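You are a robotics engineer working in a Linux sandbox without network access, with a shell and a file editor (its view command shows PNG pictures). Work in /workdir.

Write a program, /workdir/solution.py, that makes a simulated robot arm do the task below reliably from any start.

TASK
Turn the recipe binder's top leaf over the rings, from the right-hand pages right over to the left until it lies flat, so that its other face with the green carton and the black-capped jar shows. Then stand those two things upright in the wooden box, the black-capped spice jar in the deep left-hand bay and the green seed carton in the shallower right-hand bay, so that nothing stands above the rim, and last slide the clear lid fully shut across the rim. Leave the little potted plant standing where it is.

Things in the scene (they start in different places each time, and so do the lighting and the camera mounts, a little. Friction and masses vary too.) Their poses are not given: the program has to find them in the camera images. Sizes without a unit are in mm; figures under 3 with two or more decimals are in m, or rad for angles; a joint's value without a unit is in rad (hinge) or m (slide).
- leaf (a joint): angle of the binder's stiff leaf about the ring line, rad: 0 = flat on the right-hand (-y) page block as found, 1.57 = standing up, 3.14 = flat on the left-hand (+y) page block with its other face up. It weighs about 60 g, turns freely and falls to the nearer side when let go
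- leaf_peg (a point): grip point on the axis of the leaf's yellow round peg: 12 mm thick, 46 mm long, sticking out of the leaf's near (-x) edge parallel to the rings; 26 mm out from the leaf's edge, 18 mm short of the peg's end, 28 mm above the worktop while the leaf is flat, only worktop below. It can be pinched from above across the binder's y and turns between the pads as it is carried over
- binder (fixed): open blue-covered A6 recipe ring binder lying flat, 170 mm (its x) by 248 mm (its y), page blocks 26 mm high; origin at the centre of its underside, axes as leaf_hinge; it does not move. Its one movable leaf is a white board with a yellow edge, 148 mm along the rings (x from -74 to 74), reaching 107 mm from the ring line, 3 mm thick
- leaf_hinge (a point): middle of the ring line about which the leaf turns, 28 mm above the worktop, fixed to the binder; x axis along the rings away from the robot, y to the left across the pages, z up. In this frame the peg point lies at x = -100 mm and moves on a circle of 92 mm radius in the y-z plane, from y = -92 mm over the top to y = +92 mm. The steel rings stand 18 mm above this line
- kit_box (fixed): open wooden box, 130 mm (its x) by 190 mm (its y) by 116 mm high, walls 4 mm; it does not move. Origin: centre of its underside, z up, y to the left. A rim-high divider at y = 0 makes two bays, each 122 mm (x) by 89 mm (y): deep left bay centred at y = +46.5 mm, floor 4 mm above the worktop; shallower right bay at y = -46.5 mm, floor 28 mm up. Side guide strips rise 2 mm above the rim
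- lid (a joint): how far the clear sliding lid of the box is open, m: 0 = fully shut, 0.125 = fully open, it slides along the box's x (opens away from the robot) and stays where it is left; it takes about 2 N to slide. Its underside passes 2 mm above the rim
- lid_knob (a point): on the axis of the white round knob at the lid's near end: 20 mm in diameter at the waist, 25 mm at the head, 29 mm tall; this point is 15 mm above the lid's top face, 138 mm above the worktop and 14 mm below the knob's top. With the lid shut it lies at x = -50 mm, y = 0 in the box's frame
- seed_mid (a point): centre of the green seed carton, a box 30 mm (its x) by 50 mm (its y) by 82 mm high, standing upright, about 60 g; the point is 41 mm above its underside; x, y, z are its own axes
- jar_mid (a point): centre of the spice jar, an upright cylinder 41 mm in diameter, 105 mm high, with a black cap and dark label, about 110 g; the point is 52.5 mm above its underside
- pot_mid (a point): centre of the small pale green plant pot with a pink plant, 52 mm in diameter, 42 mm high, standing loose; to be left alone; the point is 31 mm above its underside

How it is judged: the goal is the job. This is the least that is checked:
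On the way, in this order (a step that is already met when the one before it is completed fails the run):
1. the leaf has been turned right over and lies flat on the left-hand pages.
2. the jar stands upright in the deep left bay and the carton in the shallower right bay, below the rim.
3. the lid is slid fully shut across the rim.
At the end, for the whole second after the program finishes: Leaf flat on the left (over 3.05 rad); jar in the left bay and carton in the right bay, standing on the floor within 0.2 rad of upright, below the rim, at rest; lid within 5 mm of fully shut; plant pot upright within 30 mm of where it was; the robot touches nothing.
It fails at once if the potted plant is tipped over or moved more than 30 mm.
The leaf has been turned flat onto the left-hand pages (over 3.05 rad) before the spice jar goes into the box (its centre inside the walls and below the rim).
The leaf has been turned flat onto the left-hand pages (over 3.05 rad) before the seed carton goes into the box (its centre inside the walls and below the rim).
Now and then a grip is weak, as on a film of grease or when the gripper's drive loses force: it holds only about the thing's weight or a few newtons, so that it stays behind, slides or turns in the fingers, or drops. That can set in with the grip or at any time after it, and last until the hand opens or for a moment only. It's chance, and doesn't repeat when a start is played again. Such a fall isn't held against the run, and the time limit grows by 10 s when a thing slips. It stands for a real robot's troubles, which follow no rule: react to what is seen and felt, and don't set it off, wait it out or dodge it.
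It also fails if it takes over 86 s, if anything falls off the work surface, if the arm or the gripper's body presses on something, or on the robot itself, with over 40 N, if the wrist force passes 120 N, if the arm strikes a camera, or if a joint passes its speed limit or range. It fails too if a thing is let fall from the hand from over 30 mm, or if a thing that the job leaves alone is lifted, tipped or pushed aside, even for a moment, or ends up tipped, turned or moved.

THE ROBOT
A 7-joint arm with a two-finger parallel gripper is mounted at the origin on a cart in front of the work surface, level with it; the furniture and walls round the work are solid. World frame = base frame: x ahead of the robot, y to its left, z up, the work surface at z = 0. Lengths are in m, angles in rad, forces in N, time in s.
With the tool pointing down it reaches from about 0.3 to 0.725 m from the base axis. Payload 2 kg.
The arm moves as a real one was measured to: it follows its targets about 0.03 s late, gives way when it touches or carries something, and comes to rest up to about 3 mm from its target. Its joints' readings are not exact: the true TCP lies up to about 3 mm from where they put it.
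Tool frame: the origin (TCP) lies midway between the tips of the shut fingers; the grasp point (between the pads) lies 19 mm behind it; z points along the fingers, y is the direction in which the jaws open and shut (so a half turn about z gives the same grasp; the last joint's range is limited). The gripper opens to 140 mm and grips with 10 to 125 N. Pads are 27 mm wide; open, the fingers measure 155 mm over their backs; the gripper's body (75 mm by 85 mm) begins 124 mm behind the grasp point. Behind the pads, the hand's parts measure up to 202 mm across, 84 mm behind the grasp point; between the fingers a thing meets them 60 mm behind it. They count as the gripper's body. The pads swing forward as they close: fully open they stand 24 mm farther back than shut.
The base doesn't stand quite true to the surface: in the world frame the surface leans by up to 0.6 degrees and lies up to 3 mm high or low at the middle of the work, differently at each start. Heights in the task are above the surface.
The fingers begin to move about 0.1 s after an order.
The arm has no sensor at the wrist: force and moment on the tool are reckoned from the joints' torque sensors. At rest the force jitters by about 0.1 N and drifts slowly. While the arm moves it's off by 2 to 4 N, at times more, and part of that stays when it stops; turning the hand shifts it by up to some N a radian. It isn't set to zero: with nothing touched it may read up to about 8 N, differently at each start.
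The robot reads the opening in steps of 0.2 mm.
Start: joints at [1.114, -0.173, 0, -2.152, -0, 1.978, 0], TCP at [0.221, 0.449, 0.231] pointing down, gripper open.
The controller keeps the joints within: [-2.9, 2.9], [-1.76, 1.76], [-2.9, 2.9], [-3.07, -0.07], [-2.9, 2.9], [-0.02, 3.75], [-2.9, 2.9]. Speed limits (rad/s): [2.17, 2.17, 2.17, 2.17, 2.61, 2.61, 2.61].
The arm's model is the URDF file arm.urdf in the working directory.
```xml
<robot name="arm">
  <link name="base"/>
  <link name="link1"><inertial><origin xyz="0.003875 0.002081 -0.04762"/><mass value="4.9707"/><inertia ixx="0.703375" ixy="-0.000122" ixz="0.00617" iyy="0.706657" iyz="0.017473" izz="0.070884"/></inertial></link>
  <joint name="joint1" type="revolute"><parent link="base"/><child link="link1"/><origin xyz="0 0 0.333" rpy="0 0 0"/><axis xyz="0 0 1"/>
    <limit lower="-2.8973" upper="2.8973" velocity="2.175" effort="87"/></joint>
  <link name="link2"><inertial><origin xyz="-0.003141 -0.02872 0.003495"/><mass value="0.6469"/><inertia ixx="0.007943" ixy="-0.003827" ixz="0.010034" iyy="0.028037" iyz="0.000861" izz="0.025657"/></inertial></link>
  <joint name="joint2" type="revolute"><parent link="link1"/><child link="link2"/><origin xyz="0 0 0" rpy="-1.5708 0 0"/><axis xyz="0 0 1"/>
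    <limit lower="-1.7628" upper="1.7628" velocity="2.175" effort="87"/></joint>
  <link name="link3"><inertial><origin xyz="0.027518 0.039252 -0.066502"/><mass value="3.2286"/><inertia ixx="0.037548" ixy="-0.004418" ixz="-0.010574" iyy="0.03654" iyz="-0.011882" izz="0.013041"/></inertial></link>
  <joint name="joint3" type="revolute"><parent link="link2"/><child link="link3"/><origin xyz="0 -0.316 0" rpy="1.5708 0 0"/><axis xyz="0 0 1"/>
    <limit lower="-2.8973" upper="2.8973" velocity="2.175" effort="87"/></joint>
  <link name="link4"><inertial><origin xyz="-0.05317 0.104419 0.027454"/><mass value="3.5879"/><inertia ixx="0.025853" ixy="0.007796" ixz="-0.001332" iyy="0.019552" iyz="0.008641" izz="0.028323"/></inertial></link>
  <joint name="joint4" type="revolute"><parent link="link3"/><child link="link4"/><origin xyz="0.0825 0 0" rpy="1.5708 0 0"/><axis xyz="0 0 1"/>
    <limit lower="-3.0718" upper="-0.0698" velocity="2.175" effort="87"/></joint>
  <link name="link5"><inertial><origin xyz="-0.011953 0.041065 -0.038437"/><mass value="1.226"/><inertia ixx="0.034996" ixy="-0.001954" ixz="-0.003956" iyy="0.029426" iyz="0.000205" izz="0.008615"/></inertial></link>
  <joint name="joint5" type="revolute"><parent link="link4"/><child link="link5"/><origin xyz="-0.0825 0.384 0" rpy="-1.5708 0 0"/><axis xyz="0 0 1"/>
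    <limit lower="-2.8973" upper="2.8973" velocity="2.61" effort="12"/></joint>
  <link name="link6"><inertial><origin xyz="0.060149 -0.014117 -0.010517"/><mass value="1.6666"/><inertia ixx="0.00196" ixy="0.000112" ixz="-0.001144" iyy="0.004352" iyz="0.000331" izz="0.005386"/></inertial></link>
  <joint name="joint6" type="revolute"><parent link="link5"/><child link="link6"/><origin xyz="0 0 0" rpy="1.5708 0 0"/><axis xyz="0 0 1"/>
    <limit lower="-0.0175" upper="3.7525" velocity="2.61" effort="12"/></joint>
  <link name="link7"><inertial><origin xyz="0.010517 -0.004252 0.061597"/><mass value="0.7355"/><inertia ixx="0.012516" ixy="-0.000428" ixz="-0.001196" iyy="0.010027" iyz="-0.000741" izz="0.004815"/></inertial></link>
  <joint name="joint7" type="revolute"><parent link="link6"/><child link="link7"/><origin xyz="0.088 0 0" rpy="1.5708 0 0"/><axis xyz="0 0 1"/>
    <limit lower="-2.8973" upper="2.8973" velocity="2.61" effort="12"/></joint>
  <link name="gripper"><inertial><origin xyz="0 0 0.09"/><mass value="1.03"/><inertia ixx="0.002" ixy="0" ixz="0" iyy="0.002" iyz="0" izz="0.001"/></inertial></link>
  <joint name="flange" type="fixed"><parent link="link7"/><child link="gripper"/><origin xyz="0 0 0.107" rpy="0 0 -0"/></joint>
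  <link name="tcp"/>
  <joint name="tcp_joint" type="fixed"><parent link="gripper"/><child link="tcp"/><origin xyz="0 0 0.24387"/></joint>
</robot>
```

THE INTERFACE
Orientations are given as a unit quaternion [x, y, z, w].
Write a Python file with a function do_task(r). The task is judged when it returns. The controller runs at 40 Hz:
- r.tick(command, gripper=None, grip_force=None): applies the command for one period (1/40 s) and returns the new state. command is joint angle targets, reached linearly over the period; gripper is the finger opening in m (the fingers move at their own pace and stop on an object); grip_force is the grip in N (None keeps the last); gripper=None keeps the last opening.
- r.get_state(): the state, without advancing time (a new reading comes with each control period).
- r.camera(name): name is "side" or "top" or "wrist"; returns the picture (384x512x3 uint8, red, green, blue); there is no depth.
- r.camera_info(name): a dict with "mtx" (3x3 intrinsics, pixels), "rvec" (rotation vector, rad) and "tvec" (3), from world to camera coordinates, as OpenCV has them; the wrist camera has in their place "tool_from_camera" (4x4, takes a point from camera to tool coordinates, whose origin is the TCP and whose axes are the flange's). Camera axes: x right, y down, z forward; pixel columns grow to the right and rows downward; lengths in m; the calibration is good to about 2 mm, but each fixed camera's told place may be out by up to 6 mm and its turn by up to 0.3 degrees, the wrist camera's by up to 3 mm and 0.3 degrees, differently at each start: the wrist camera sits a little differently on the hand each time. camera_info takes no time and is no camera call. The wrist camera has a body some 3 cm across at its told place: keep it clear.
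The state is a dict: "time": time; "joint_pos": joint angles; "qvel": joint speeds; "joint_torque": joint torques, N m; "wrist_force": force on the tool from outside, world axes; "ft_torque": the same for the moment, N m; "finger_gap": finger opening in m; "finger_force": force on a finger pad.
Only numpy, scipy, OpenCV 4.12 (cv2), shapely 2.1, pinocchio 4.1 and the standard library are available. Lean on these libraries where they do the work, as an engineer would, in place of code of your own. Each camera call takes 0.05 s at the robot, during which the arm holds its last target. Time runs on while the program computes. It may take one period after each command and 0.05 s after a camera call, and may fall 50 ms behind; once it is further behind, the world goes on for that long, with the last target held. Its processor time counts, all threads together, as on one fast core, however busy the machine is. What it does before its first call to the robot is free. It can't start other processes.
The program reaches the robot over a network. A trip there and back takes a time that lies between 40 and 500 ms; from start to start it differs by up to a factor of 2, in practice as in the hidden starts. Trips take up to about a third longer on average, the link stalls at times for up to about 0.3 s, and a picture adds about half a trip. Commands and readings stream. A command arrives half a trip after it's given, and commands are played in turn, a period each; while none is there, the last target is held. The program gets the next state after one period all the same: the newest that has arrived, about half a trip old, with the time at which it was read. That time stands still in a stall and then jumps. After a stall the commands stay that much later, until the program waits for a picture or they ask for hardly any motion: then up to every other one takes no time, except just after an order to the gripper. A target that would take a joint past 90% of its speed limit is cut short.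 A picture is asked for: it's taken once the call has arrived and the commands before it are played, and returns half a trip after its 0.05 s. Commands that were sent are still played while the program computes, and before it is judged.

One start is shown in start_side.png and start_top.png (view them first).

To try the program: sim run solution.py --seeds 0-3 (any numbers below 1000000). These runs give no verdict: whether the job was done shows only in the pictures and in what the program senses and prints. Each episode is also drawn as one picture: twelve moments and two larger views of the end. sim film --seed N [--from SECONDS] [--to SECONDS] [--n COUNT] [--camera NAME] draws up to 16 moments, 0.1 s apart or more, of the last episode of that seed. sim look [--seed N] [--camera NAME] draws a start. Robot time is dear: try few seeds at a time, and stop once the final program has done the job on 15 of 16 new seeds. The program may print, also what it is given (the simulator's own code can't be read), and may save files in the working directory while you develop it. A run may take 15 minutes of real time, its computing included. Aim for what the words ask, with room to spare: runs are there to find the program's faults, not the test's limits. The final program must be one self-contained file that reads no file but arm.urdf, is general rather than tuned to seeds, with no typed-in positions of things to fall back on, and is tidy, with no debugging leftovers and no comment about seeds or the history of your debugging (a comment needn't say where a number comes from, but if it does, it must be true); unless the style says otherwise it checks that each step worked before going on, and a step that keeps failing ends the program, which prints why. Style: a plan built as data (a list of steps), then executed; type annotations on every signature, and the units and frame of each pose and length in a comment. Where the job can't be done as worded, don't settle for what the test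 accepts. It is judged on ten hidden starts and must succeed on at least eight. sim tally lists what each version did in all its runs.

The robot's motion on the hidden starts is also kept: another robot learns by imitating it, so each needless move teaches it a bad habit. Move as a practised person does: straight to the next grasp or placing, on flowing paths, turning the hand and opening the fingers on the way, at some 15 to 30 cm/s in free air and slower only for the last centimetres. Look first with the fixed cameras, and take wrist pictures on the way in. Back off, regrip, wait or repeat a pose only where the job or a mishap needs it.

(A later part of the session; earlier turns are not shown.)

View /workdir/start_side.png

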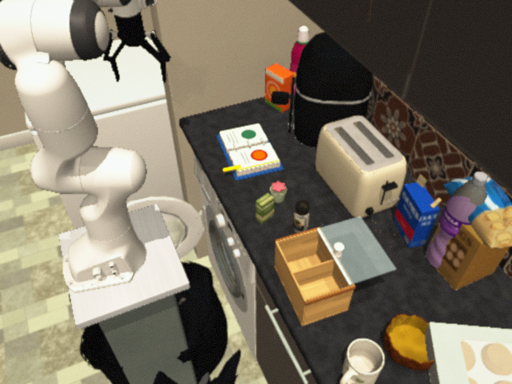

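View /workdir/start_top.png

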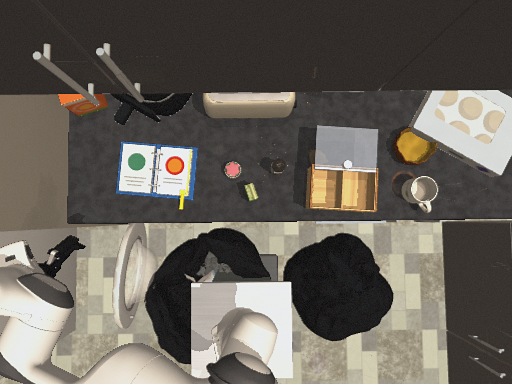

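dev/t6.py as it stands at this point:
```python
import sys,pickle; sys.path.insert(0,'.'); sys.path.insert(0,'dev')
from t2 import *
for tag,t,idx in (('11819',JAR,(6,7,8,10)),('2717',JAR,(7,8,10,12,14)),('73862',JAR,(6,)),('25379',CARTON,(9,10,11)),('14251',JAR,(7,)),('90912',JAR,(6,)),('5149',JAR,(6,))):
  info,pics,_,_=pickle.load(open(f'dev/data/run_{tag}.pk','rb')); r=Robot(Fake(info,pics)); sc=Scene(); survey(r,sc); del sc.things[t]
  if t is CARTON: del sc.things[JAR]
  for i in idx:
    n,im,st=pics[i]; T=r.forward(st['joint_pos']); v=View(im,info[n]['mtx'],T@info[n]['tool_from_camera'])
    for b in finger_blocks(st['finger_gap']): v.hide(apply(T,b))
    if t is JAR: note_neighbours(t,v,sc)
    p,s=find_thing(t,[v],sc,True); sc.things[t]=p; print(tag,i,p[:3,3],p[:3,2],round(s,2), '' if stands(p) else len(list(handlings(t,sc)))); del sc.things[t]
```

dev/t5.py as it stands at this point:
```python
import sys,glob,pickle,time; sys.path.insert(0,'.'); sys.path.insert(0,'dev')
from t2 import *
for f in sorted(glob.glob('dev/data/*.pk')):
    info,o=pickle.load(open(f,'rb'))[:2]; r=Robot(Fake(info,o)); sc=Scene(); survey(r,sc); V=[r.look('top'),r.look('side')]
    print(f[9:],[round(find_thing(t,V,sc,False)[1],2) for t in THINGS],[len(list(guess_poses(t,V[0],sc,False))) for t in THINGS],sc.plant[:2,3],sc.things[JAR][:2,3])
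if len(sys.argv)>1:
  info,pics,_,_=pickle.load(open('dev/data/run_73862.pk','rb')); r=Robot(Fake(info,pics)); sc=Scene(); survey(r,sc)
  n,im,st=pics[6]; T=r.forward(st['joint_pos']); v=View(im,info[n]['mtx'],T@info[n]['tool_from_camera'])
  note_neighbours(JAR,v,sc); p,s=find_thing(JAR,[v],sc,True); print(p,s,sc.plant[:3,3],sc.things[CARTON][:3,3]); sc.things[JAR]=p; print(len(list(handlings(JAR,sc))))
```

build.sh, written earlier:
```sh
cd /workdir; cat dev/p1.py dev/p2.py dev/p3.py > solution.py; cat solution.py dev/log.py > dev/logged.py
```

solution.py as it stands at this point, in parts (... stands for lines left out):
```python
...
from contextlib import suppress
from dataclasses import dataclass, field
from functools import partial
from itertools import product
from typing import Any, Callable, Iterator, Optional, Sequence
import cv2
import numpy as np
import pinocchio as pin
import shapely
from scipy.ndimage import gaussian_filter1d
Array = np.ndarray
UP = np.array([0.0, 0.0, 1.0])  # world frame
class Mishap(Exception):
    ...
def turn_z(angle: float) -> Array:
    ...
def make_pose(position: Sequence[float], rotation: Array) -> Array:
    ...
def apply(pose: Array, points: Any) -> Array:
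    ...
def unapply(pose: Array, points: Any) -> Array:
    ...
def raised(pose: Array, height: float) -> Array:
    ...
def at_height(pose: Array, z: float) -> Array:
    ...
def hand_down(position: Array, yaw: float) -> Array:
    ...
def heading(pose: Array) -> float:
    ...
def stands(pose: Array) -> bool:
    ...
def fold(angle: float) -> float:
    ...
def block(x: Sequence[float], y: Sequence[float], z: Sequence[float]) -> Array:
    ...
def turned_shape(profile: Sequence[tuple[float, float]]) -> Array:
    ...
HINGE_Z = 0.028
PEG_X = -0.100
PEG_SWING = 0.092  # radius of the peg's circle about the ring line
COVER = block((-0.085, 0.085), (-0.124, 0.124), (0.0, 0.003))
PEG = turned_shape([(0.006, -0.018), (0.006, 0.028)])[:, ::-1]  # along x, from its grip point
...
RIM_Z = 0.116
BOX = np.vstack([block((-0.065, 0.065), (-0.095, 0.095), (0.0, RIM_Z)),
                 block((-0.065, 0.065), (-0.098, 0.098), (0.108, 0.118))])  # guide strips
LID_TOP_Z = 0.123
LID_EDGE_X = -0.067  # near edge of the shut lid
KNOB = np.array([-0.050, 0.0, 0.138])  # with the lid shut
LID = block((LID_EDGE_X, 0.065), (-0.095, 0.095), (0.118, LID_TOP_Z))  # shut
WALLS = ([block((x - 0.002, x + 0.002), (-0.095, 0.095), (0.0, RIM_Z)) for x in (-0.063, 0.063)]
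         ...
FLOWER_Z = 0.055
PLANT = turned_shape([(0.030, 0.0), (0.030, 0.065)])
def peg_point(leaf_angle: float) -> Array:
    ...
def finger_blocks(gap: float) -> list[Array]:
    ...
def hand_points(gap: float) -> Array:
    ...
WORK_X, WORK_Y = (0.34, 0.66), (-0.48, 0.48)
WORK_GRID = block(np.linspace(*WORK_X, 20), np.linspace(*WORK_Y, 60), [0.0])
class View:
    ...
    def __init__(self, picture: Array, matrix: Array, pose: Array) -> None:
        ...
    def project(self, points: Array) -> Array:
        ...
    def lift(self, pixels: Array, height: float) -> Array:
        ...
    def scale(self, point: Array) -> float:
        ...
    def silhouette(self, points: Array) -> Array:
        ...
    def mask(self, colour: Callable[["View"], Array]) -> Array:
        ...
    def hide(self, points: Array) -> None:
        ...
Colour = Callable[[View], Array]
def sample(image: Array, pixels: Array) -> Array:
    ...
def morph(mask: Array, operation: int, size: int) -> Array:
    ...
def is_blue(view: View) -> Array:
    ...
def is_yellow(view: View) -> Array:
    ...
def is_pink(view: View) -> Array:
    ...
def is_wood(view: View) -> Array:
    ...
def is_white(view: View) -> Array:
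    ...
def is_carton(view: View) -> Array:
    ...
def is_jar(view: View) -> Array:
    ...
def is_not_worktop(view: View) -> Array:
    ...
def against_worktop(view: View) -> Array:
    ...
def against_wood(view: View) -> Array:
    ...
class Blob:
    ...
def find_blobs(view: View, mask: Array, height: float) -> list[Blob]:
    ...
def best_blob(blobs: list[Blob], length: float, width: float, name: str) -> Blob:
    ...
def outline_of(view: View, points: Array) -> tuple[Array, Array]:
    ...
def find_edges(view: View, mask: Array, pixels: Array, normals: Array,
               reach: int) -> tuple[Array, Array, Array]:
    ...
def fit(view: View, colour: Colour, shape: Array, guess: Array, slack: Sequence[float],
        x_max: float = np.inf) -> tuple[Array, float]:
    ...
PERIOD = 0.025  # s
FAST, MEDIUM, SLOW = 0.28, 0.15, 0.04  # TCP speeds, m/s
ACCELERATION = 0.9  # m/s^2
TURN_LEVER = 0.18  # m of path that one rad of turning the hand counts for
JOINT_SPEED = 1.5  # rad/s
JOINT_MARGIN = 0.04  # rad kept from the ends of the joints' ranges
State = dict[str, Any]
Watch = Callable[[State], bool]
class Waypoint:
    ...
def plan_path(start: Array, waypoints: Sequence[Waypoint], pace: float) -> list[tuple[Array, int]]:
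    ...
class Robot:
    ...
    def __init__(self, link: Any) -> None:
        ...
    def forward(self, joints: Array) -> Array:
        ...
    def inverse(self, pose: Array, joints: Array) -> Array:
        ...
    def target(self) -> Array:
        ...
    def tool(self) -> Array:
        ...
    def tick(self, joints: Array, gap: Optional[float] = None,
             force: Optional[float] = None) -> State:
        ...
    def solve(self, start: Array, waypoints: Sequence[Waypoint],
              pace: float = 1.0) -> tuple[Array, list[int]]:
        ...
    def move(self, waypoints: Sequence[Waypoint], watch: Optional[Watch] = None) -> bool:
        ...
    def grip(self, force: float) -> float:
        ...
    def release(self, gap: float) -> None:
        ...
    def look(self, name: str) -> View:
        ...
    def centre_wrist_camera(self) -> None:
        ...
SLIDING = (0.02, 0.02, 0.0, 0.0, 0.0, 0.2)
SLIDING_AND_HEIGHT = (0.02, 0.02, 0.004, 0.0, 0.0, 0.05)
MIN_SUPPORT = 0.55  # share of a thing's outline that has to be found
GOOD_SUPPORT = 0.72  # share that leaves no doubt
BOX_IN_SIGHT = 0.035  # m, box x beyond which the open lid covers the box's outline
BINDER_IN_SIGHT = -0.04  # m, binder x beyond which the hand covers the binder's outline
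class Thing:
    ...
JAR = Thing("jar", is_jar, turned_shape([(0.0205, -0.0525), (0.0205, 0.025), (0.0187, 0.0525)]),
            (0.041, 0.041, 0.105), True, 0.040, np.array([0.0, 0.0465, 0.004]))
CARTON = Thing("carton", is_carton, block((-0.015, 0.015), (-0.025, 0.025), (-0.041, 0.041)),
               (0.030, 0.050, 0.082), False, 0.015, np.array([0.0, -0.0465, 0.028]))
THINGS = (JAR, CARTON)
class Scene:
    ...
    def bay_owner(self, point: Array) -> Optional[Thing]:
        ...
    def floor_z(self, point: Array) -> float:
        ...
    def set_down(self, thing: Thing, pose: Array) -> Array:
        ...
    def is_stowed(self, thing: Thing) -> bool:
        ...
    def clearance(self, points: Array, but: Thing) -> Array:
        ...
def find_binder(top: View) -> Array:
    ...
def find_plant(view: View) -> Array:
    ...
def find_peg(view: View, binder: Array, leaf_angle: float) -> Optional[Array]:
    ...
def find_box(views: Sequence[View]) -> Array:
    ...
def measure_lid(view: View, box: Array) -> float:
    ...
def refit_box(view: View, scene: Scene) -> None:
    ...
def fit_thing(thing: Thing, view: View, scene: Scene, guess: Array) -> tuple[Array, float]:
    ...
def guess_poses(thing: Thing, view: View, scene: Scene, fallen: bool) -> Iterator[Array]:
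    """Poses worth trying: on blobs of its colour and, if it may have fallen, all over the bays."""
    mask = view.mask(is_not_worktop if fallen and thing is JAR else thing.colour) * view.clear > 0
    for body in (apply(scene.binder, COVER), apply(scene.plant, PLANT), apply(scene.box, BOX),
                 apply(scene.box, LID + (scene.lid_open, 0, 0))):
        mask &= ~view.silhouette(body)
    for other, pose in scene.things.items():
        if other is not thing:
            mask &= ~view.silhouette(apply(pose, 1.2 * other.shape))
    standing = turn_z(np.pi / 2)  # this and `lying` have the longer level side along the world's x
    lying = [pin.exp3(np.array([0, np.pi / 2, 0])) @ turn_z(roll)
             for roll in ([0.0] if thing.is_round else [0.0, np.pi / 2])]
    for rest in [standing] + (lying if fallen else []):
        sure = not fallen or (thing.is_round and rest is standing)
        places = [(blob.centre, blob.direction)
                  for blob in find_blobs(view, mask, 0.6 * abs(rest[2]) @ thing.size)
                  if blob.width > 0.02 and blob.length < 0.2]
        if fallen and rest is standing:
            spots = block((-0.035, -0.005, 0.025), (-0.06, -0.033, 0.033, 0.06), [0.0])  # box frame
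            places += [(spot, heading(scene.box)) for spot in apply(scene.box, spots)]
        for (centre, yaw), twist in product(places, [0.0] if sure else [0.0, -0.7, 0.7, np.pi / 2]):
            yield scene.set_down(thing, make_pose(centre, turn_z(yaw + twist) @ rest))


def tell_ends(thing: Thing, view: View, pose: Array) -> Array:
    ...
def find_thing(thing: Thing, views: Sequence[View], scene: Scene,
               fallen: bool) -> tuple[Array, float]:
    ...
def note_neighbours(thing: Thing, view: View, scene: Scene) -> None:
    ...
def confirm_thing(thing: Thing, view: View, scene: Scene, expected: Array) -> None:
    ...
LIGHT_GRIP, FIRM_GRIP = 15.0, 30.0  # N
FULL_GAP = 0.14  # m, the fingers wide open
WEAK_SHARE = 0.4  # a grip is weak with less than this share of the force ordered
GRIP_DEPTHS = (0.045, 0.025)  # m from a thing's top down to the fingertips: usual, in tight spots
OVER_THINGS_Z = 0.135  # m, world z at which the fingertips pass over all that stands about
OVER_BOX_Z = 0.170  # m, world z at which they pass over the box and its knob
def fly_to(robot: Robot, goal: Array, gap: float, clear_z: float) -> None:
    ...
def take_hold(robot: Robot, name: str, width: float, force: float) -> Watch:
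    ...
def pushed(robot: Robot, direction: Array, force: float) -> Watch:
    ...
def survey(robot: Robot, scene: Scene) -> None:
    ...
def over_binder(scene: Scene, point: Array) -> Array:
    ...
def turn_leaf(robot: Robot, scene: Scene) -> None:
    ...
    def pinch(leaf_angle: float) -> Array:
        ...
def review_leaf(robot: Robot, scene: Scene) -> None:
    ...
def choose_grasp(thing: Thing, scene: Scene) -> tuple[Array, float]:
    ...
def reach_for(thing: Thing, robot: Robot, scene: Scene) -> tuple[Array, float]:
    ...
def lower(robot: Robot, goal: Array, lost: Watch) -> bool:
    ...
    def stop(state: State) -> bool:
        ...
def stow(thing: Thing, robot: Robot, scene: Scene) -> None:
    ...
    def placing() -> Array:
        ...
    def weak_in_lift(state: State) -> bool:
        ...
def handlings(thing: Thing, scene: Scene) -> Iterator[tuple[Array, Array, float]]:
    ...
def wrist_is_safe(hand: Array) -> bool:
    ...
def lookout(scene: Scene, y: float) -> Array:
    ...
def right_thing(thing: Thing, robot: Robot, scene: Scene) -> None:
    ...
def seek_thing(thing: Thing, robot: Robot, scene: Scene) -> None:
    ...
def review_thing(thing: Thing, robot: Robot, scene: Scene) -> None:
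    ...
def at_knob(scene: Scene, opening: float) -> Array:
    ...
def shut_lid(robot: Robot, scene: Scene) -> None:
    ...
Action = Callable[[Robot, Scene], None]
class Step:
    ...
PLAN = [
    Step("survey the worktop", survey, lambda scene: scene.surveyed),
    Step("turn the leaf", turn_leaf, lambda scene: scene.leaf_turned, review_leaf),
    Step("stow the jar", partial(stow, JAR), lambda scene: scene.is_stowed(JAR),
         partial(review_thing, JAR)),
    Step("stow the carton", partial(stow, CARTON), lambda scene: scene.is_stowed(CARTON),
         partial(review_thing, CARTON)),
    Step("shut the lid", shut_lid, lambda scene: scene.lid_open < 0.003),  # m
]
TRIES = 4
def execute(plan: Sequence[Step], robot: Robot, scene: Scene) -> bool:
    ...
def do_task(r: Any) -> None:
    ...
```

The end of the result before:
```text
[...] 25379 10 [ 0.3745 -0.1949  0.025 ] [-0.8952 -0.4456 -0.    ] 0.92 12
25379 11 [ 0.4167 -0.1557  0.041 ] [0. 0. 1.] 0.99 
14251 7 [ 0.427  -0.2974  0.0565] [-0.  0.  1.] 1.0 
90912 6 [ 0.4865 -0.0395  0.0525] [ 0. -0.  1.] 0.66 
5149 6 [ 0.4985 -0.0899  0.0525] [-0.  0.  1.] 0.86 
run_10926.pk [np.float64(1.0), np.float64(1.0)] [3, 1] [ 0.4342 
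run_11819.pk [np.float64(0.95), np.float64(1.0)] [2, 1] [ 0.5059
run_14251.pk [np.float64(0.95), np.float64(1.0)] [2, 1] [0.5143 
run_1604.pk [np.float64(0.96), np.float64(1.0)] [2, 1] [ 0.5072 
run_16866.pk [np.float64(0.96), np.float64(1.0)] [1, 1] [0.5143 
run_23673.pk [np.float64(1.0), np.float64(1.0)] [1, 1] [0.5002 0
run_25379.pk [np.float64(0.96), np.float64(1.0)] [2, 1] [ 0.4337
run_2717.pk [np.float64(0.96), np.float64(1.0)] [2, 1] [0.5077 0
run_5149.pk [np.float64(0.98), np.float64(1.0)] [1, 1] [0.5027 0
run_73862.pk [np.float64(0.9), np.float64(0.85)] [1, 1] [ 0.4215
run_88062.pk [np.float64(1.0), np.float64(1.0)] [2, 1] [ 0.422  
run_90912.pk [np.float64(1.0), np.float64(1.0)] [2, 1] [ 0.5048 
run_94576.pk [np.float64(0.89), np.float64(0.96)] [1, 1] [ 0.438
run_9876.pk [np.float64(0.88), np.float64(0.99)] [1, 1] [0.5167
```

```bash
cd /workdir; python3 - <<'E'
s=open('dev/p3.py').read()
a="    standing = turn_z(np.pi / 2)"
s=s.replace(a,"    mask = morph(mask, cv2.MORPH_OPEN, int(0.013 * view.scale(scene.plant[:3, 3])) | 1)  # slivers\n"+a)
open('dev/p3.py','w').write(s)
E
sh dev/build.sh; awk 'length>100{print FILENAME":"FNR}' solution.py; python3 dev/t6.py && python3 dev/t5.py | sed 's/np.float64//g' | cut -c1-48 | paste - - && python3 - <<'E'
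import ast,builtins
src=open('solution.py').read(); t=ast.parse(src)
for n in ast.walk(t):
    if isinstance(n,ast.FunctionDef):
        if n.returns is None or any(a.annotation is None and a.arg!='self' for a in n.args.args): print('unannotated',n.name)
import re
names=[n.name for n in ast.walk(t) if isinstance(n,(ast.FunctionDef,ast.ClassDef))]+[x.id for n in t.body if isinstance(n,ast.Assign) for x in ast.walk(n.targets[0]) if isinstance(x,ast.Name)]+[a.asname or a.name for n in t.body if isinstance(n,(ast.Import,ast.ImportFrom)) for a in n.names]
print('unused',[n for n in names if len(re.findall(r'\b'+n+r'\b',src))<2])
st={x.id for x in ast.walk(t) if isinstance(x,ast.Name) and not isinstance(x.ctx,ast.Load)}|{x.arg for x in ast.walk(t) if isinstance(x,ast.arg)}|set(names)|set(dir(builtins))
print('undefined',{x.id for x in ast.walk(t) if isinstance(x,ast.Name)}-st)
E
```

```text
11819 6 [ 0.4277 -0.1625  0.0205] [ 0.0656 -0.9978  0.    ] 0.91 54
11819 7 [ 0.43   -0.1641  0.0205] [ 0.0742 -0.9972  0.    ] 0.72 54
11819 8 [ 0.4128 -0.1641  0.0205] [-0.5155  0.8569 -0.    ] 0.91 42
11819 10 [ 0.4091 -0.0269  0.0525] [-0. -0.  1.] 0.95 
2717 7 [ 0.4268 -0.1723  0.0205] [-0.0385 -0.9993  0.    ] 0.96 30
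2717 8 [ 0.4294 -0.1712  0.0205] [0.0302 0.9995 0.    ] 0.68 40
2717 10 [ 0.4262 -0.1714  0.0205] [-0.036  -0.9994  0.    ] 0.92 36
2717 12 [ 0.4293 -0.0584  0.0205] [-0.5194  0.8545 -0.    ] 0.85 84
2717 14 [ 0.4059 -0.0123  0.0525] [-0.  0.  1.] 0.92 
73862 6 [ 0.4681 -0.0627  0.0205] [-0.3276 -0.9448  0.    ] 0.77 0
25379 9 [ 0.3728 -0.1897  0.025 ] [-0.8856 -0.4645  0.    ] 0.96 22
25379 10 [ 0.3745 -0.1949  0.025 ] [-0.8954 -0.4452  0.    ] 0.92 12
25379 11 [ 0.4167 -0.1557  0.041 ] [0. 0. 1.] 0.99 
14251 7 [ 0.427  -0.2974  0.0565] [-0.  0.  1.] 1.0 
90912 6 [ 0.4867 -0.0392  0.0525] [ 0. -0.  1.] 0.66 
5149 6 [ 0.4985 -0.09    0.0525] [-0.  0.  1.] 0.87 
run_10926.pk [(1.0), (1.0)] [3, 1] [ 0.4342 -0.0	run_11819.pk [(0.95), (1.0)] [2, 1] [ 0.5059 -0.
run_14251.pk [(0.95), (1.0)] [2, 1] [0.5143 0.02	run_1604.pk [(0.96), (1.0)] [2, 1] [ 0.5072 -0.1
run_16866.pk [(0.96), (1.0)] [1, 1] [0.5143 0.02	run_23673.pk [(1.0), (1.0)] [1, 1] [0.5002 0.035
run_25379.pk [(0.96), (1.0)] [2, 1] [ 0.4337 -0.	run_2717.pk [(0.96), (1.0)] [2, 1] [0.5077 0.027
run_5149.pk [(0.98), (1.0)] [1, 1] [0.5027 0.037	run_73862.pk [(0.9), (0.85)] [1, 1] [ 0.4215 -0.
run_88062.pk [(1.0), (1.0)] [2, 1] [ 0.422  -0.0	run_90912.pk [(1.0), (1.0)] [2, 1] [ 0.5048 -0.1
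run_94576.pk [(0.89), (0.99)] [1, 1] [ 0.4381 -0	run_9876.pk [(0.88), (0.99)] [1, 1] [0.5167 0.02
snap_1604.pk [(0.96), (1.0)] [2, 1] [ 0.5072 -0.	snap_16866.pk [(0.93), (1.0)] [1, 1] [0.5143 0.0
snap_25379.pk [(0.96), (1.0)] [2, 1] [ 0.4337 -0	snap_2717.pk [(0.95), (1.0)] [2, 1] [0.5077 0.02
snap_73862.pk [(0.91), (0.86)] [1, 1] [ 0.4215 -	snap_90912.pk [(1.0), (1.0)] [1, 1] [ 0.5048 -0.
snap_9876.pk [(0.9), (0.99)] [1, 1] [0.5167 0.02	survey_10926.pk [(1.0), (1.0)] [3, 1] [ 0.4342 -
survey_94576.pk [(0.93), (0.95)] [1, 1] [ 0.4381	
unused ['do_task']
undefined {'mishap'}
```

```bash
cd /workdir; sim run solution.py --seeds 100-103 | tee dev/f1.txt | grep -v -e printed -e ': done'; sim run solution.py --seeds 104-107 | tee dev/f2.txt | grep -v -e printed -e ': done'
cat > dev/ends.py <<'E'
import sys,re,cv2,numpy as np
T=[]
for f in sys.argv[1:]:
  for s,p in re.findall(r'seed (\d+) drawn, picture: (\S+)',open(f).read()):
    im=cv2.imread(p); st=cv2.resize(im[60:200,110:240],(325,350),interpolation=cv2.INTER_CUBIC); en=cv2.resize(im[510:650,1010:1140],(325,350),interpolation=cv2.INTER_CUBIC)
    t=np.hstack([st[:,:250],im[775:1125,170:440],im[720:1070,710:1130]]); t=(255*(t/255)**.7).astype('uint8'); cv2.putText(t,s,(5,20),0,.7,(0,255,255),2); T.append(t)
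cv2.imwrite('dev/m.png',np.vstack([np.hstack(T[i:i+2]) for i in range(0,len(T),2)]))
E
python3 dev/ends.py dev/f1.txt dev/f2.txt
```

View /workdir/dev/m.png

```text
seed 100: ran (27.95 s)
  peaks (forces smoothed over 0.04 s; joint_speed as a share of its limit): {'wrist_N': 11.95, 'joint_speed': 0.35}
    The job is done.
seed 101: ran (27.07 s, 0.11 s of it while the program computed)
  peaks (forces smoothed over 0.04 s; joint_speed as a share of its limit): {'wrist_N': 14.02, 'joint_speed': 0.35}
    The job is done.
seed 102: ran (27.13 s, 0.05 s of it while the program computed)
  peaks (forces smoothed over 0.04 s; joint_speed as a share of its limit): {'wrist_N': 12.78, 'joint_speed': 0.31}
    The job is done.
seed 103: ran (27.63 s)
  peaks (forces smoothed over 0.04 s; joint_speed as a share of its limit): {'wrist_N': 13.1, 'joint_speed': 0.35}
    The job is done.
seed 100 drawn, picture: /workdir/pics/film_39_100.png
seed 101 drawn, picture: /workdir/pics/film_39_101.png
seed 102 drawn, picture: /workdir/pics/film_39_102.png
seed 103 drawn, picture: /workdir/pics/film_39_103.png
4 run
seed 104: ran (28.91 s)
  peaks (forces smoothed over 0.04 s; joint_speed as a share of its limit): {'wrist_N': 12.37, 'joint_speed': 0.34}
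    The job is done.
seed 105: ran (27.69 s)
  peaks (forces smoothed over 0.04 s; joint_speed as a share of its limit): {'wrist_N': 12.02, 'joint_speed': 0.35}
    The job is done.
seed 106: ran (28.62 s)
  peaks (forces smoothed over 0.04 s; joint_speed as a share of its limit): {'wrist_N': 13.32, 'joint_speed': 0.35}
    The job is done.
seed 107: ran (27.38 s)
  peaks (forces smoothed over 0.04 s; joint_speed as a share of its limit): {'wrist_N': 12.6, 'joint_speed': 0.4}
    The job is done.
seed 104 drawn, picture: /workdir/pics/film_43_104.png
seed 105 drawn, picture: /workdir/pics/film_43_105.png
seed 106 drawn, picture: /workdir/pics/film_43_106.png
seed 107 drawn, picture: /workdir/pics/film_43_107.png
4 run
```

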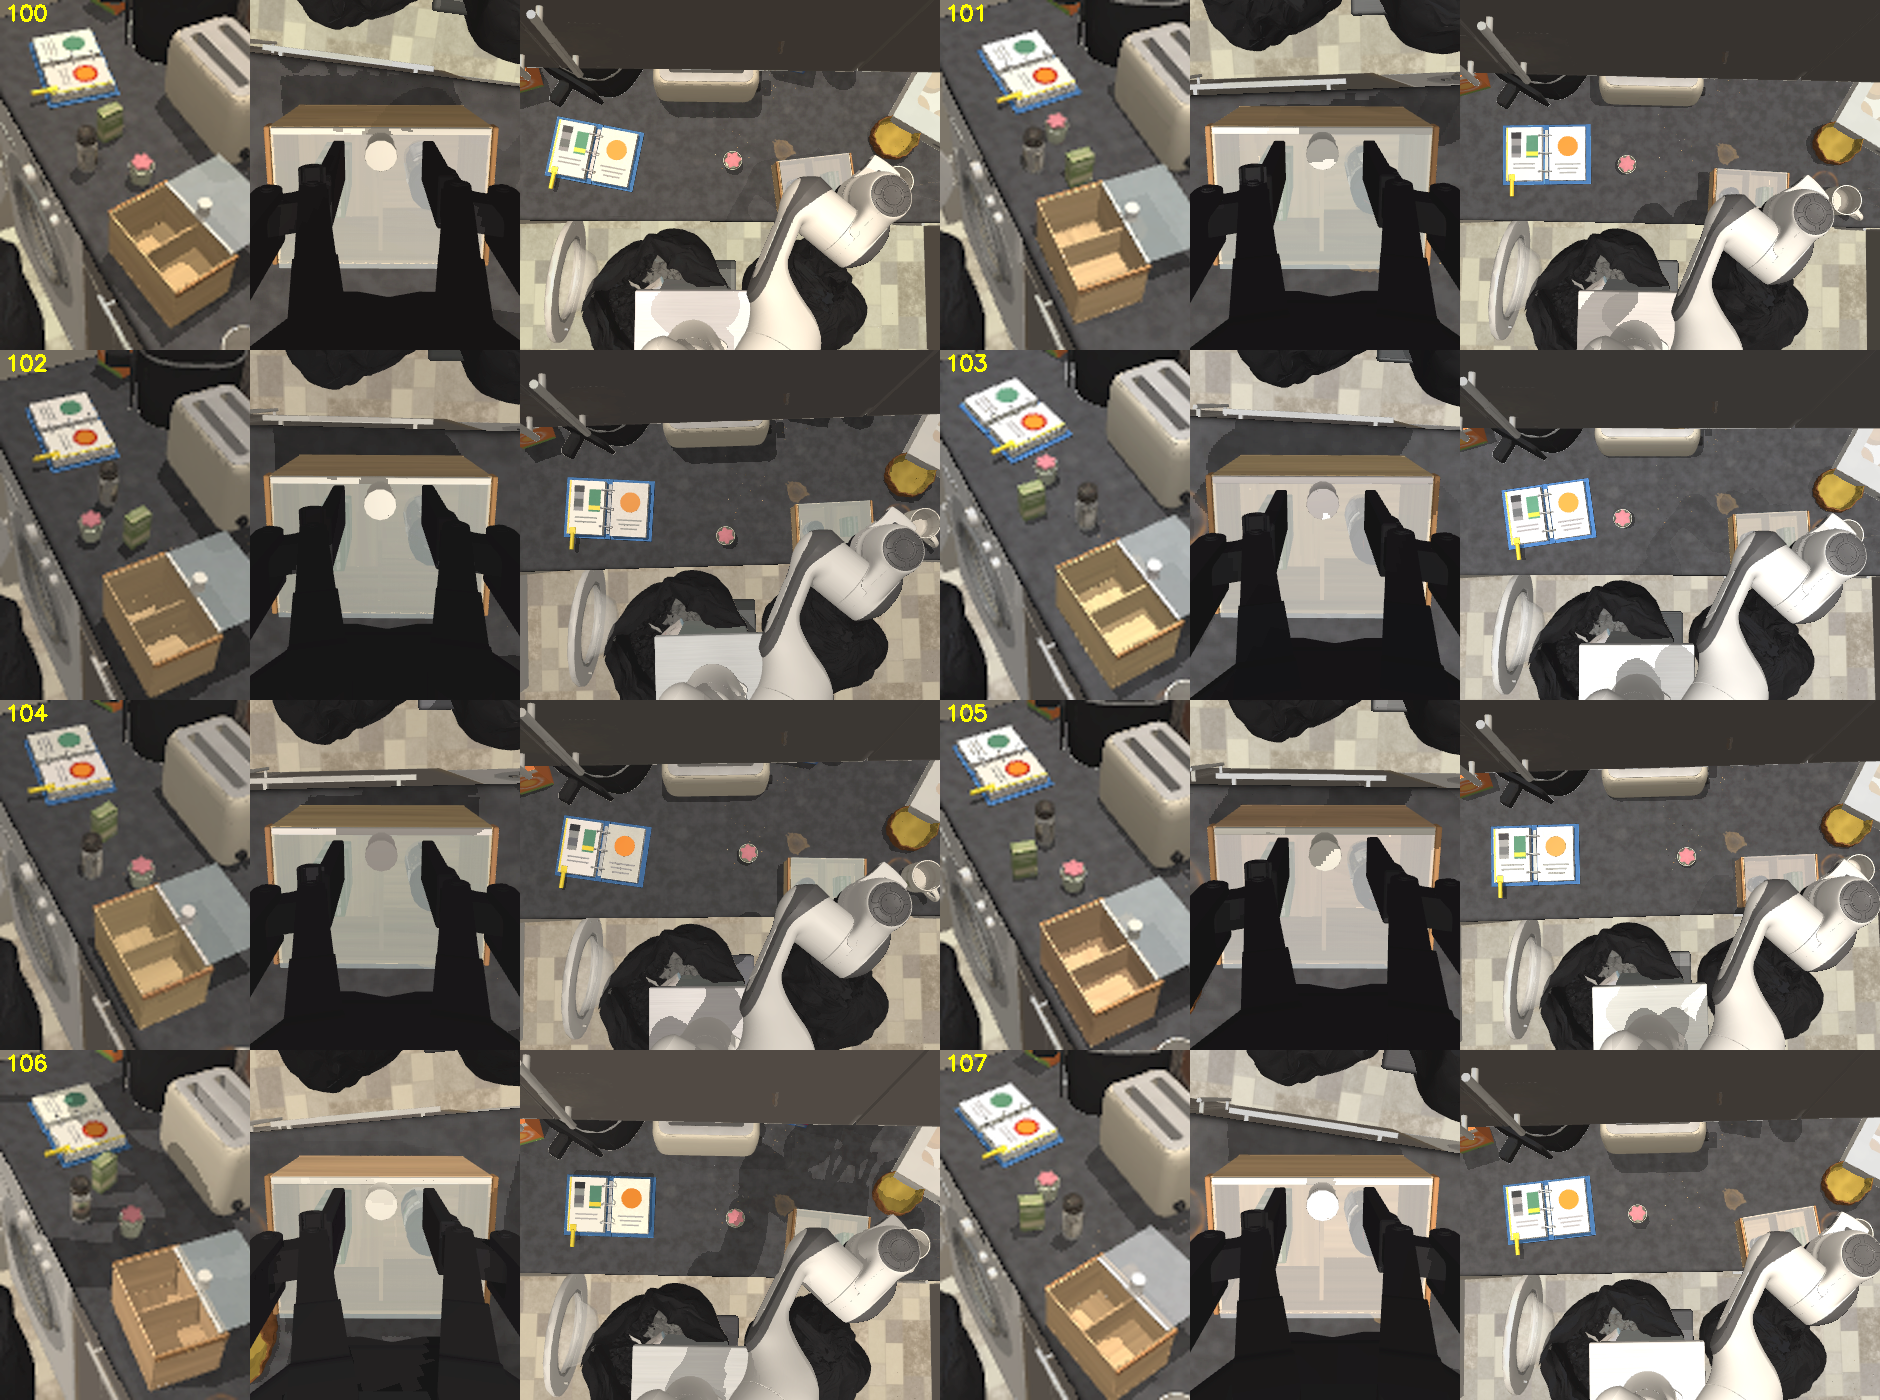

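```bash
cd /workdir; sim run solution.py --seeds 108-111 | tee dev/f3.txt | grep -v -e printed -e ': done' -e drawn; sim run solution.py --seeds 112-115 | tee dev/f4.txt | grep -v -e printed -e ': done' -e drawn; python3 dev/ends.py dev/f3.txt dev/f4.txt
```

View /workdir/dev/m.png

```text
seed 108: ran (27.67 s, 0.05 s of it while the program computed)
  peaks (forces smoothed over 0.04 s; joint_speed as a share of its limit): {'wrist_N': 12.86, 'joint_speed': 0.33}
    The job is done.
seed 109: ran (28.95 s)
  peaks (forces smoothed over 0.04 s; joint_speed as a share of its limit): {'wrist_N': 13.38, 'joint_speed': 0.34}
    The job is done.
seed 110: ran (27.31 s)
  peaks (forces smoothed over 0.04 s; joint_speed as a share of its limit): {'wrist_N': 13.73, 'joint_speed': 0.35}
    The job is done.
seed 111: ran (28.92 s, 0.05 s of it while the program computed)
  peaks (forces smoothed over 0.04 s; joint_speed as a share of its limit): {'wrist_N': 11.38, 'joint_speed': 0.38}
    The job is done.
4 run
seed 112: ran (27.97 s, 0.05 s of it while the program computed)
  peaks (forces smoothed over 0.04 s; joint_speed as a share of its limit): {'wrist_N': 14.16, 'joint_speed': 0.35}
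    The job is done.
seed 113: ran (27.86 s)
  peaks (forces smoothed over 0.04 s; joint_speed as a share of its limit): {'wrist_N': 14.18, 'joint_speed': 0.35}
    The job is done.
seed 114: ran (26.21 s)
  peaks (forces smoothed over 0.04 s; joint_speed as a share of its limit): {'wrist_N': 13.59, 'joint_speed': 0.35}
    The job is done.
seed 115: ran (27.61 s, 0.05 s of it while the program computed)
  peaks (forces smoothed over 0.04 s; joint_speed as a share of its limit): {'wrist_N': 12.26, 'joint_speed': 0.35}
    The job is done.
4 run
```

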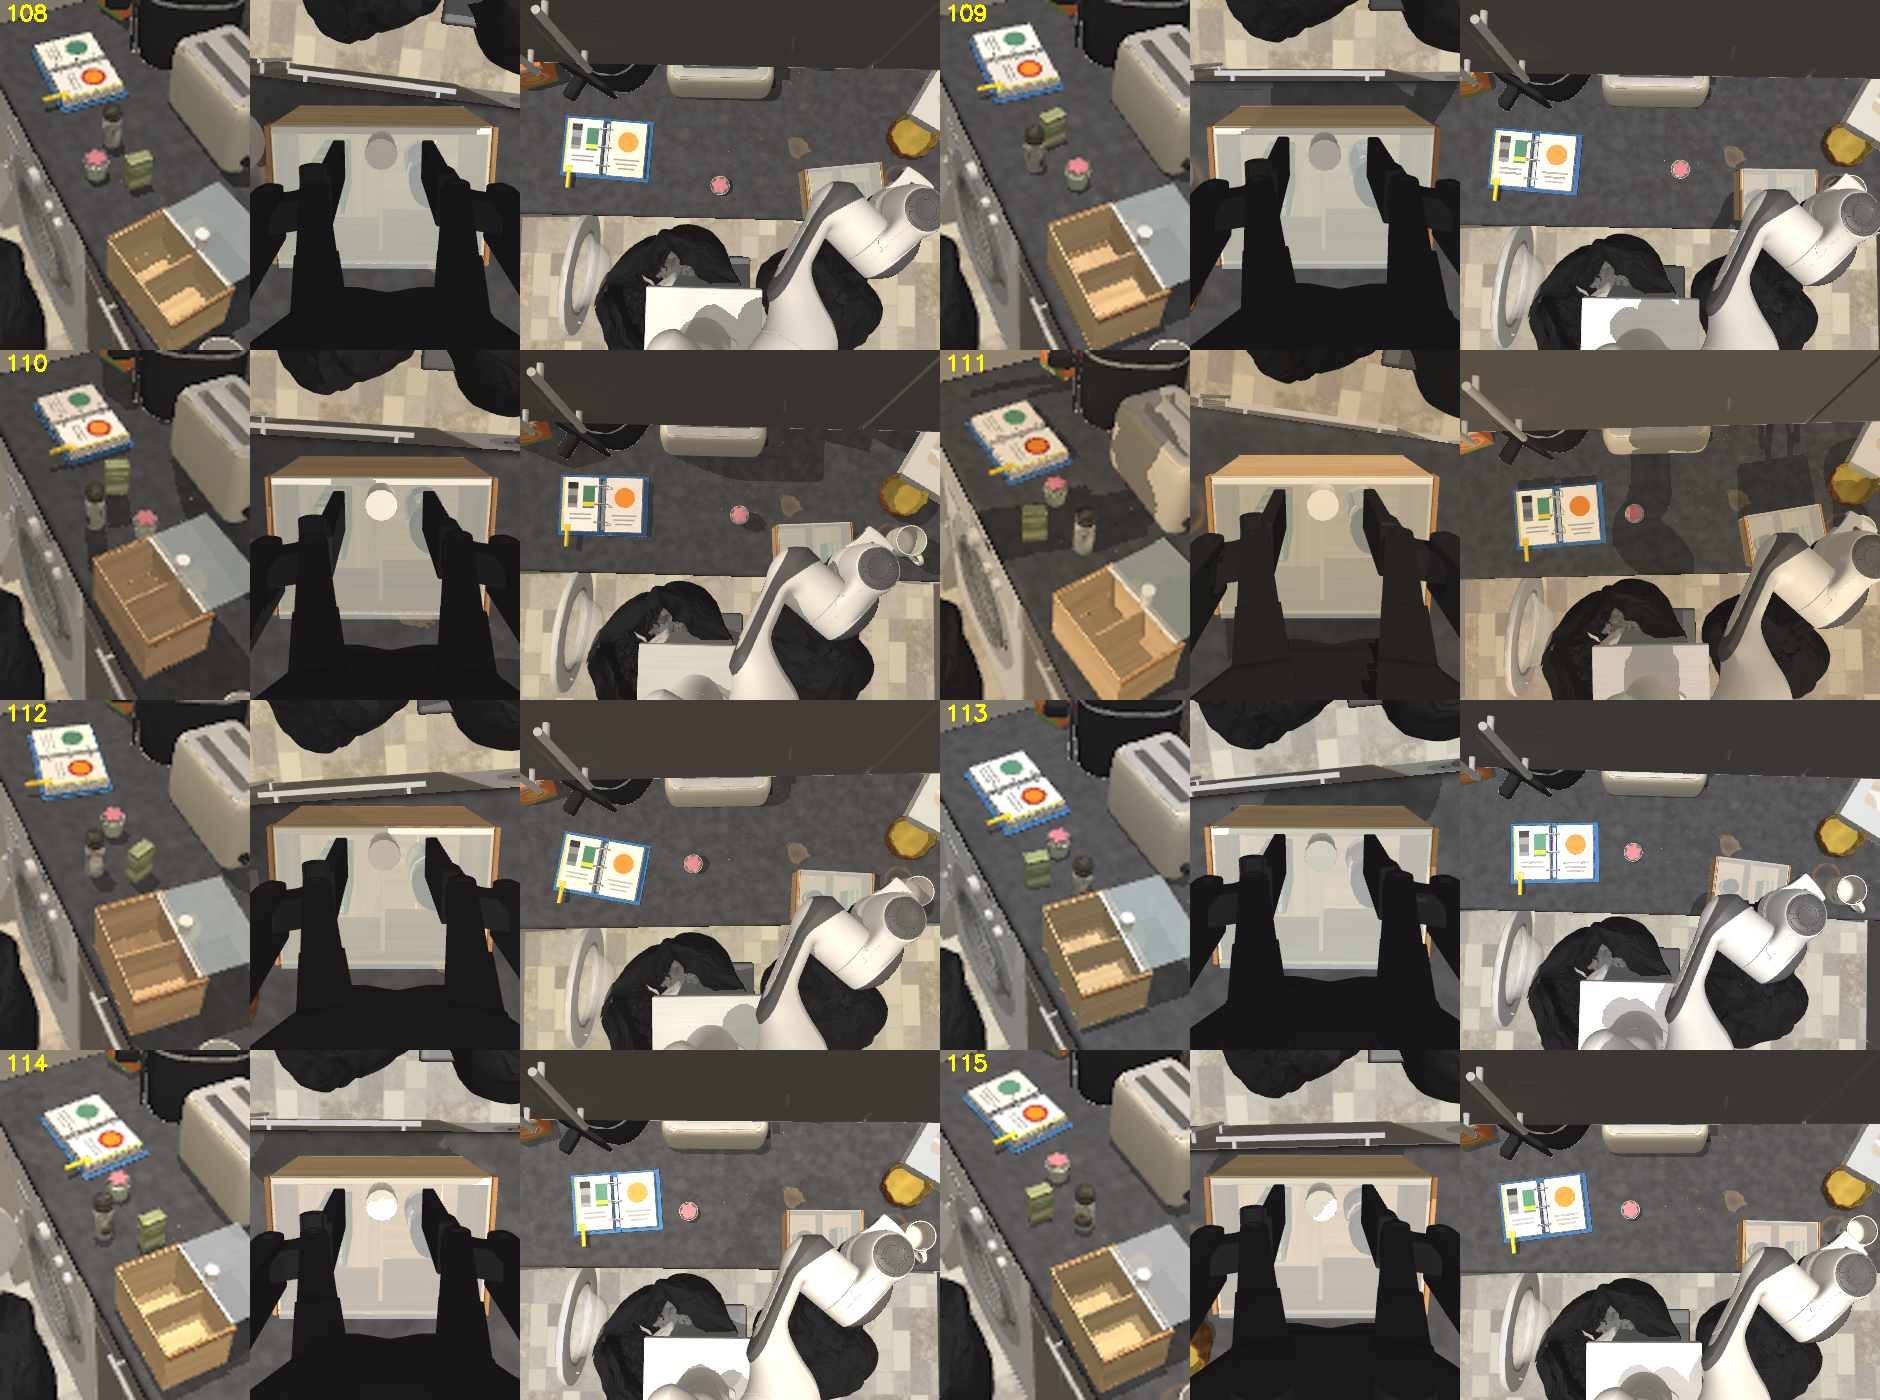

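```bash
cd /workdir; python3 - <<'E'
import re,cv2,numpy as np
for f in range(1,5):
  for s,p in re.findall(r'seed (\d+) drawn, picture: (\S+)',open(f'dev/f{f}.txt').read()):
    im=cv2.imread(p).astype(float); c=[]
    for a in (im[95:140,135:190],im[545:590,1035:1090]):
        m=(a[...,2]>1.35*a[...,1])&(a[...,0]>0.88*a[...,1])&(a[...,2]>70); c.append(np.argwhere(m).mean(0))
    print(s,np.round(c[1]-c[0],2),end='; ')
E
echo; sim tally | tail -8; grep -n -i -e seed -e debug -e pickle -e 'open(' solution.py; wc -l solution.py; rm -rf __pycache__
```

```text
100 [nan nan]; 101 [nan nan]; 102 [-0.1   0.12]; 103 [-0.02  0.1 ]; 104 [0.07 1.31]; 105 [nan nan]; 106 [nan nan]; 107 [ 1.11 -0.37]; 108 [0. 0.]; 109 [nan nan]; 110 [-0.39  2.32]; 111 [-0.01 -0.09]; 112 [nan nan]; 113 [nan nan]; 114 [ 1.28 -1.48]; 115 [nan nan]; 
version 12, dev/inj.py: 1 runs, on seeds 12; peak wrist force 33 N, highest fall 98 mm, largest shift of a thing to be left alone 0 mm
version 13, dev/inj.py: 1 runs, on seeds 13; peak wrist force 8 N, highest fall 79 mm, largest shift of a thing to be left alone 0 mm
version 14, dev/inj.py: 1 runs, on seeds 7; peak wrist force 9 N, highest fall 91 mm, largest shift of a thing to be left alone 0 mm
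version 15, dev/inj.py: 1 runs, on seeds 13; peak wrist force 13 N, highest fall 79 mm, largest shift of a thing to be left alone 0 mm
version 16, dev/inj.py: 1 runs, on seeds 7; peak wrist force 14 N, highest fall 94 mm, largest shift of a thing to be left alone 0 mm
version 17, dev/inj.py: 1 runs, on seeds 3; peak wrist force 14 N, highest fall 104 mm, largest shift of a thing to be left alone 0 mm
version 18, dev/inj.py: 1 runs, on seeds 8; peak wrist force 15 N, highest fall 82 mm, largest shift of a thing to be left alone 0 mm
version 19, solution.py as it stands: 16 runs, on seeds 100-115; peak wrist force 14 N, highest fall 0 mm, largest shift of a thing to be left alone 0 mm
1138 solution.py
<stdin>:6: RuntimeWarning: Mean of empty slice.
numpy/_core/_methods.py:136: RuntimeWarning: invalid value encountered in divide
  ret = um.true_divide(
```

```bash
cd /workdir; sim tally
```

```text
versions 1-7: 24 runs
version 8, dev/inj.py: 1 runs, on seeds 9; peak wrist force 12 N, highest fall 97 mm, largest shift of a thing to be left alone 0 mm
version 9, dev/inj.py: 1 runs, on seeds 10; peak wrist force 12 N, highest fall 110 mm, largest shift of a thing to be left alone 0 mm
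version 10, dev/inj.py: 1 runs, on seeds 9; peak wrist force 13 N, highest fall 0 mm, largest shift of a thing to be left alone 0 mm
version 11, dev/inj.py: 1 runs, on seeds 11; peak wrist force 7 N, highest fall 110 mm, largest shift of a thing to be left alone 0 mm
version 12, dev/inj.py: 1 runs, on seeds 12; peak wrist force 33 N, highest fall 98 mm, largest shift of a thing to be left alone 0 mm
version 13, dev/inj.py: 1 runs, on seeds 13; peak wrist force 8 N, highest fall 79 mm, largest shift of a thing to be left alone 0 mm
version 14, dev/inj.py: 1 runs, on seeds 7; peak wrist force 9 N, highest fall 91 mm, largest shift of a thing to be left alone 0 mm
version 15, dev/inj.py: 1 runs, on seeds 13; peak wrist force 13 N, highest fall 79 mm, largest shift of a thing to be left alone 0 mm
version 16, dev/inj.py: 1 runs, on seeds 7; peak wrist force 14 N, highest fall 94 mm, largest shift of a thing to be left alone 0 mm
version 17, dev/inj.py: 1 runs, on seeds 3; peak wrist force 14 N, highest fall 104 mm, largest shift of a thing to be left alone 0 mm
version 18, dev/inj.py: 1 runs, on seeds 8; peak wrist force 15 N, highest fall 82 mm, largest shift of a thing to be left alone 0 mm
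version 19, solution.py as it stands: 16 runs, on seeds 100-115; peak wrist force 14 N, highest fall 0 mm, largest shift of a thing to be left alone 0 mm
```

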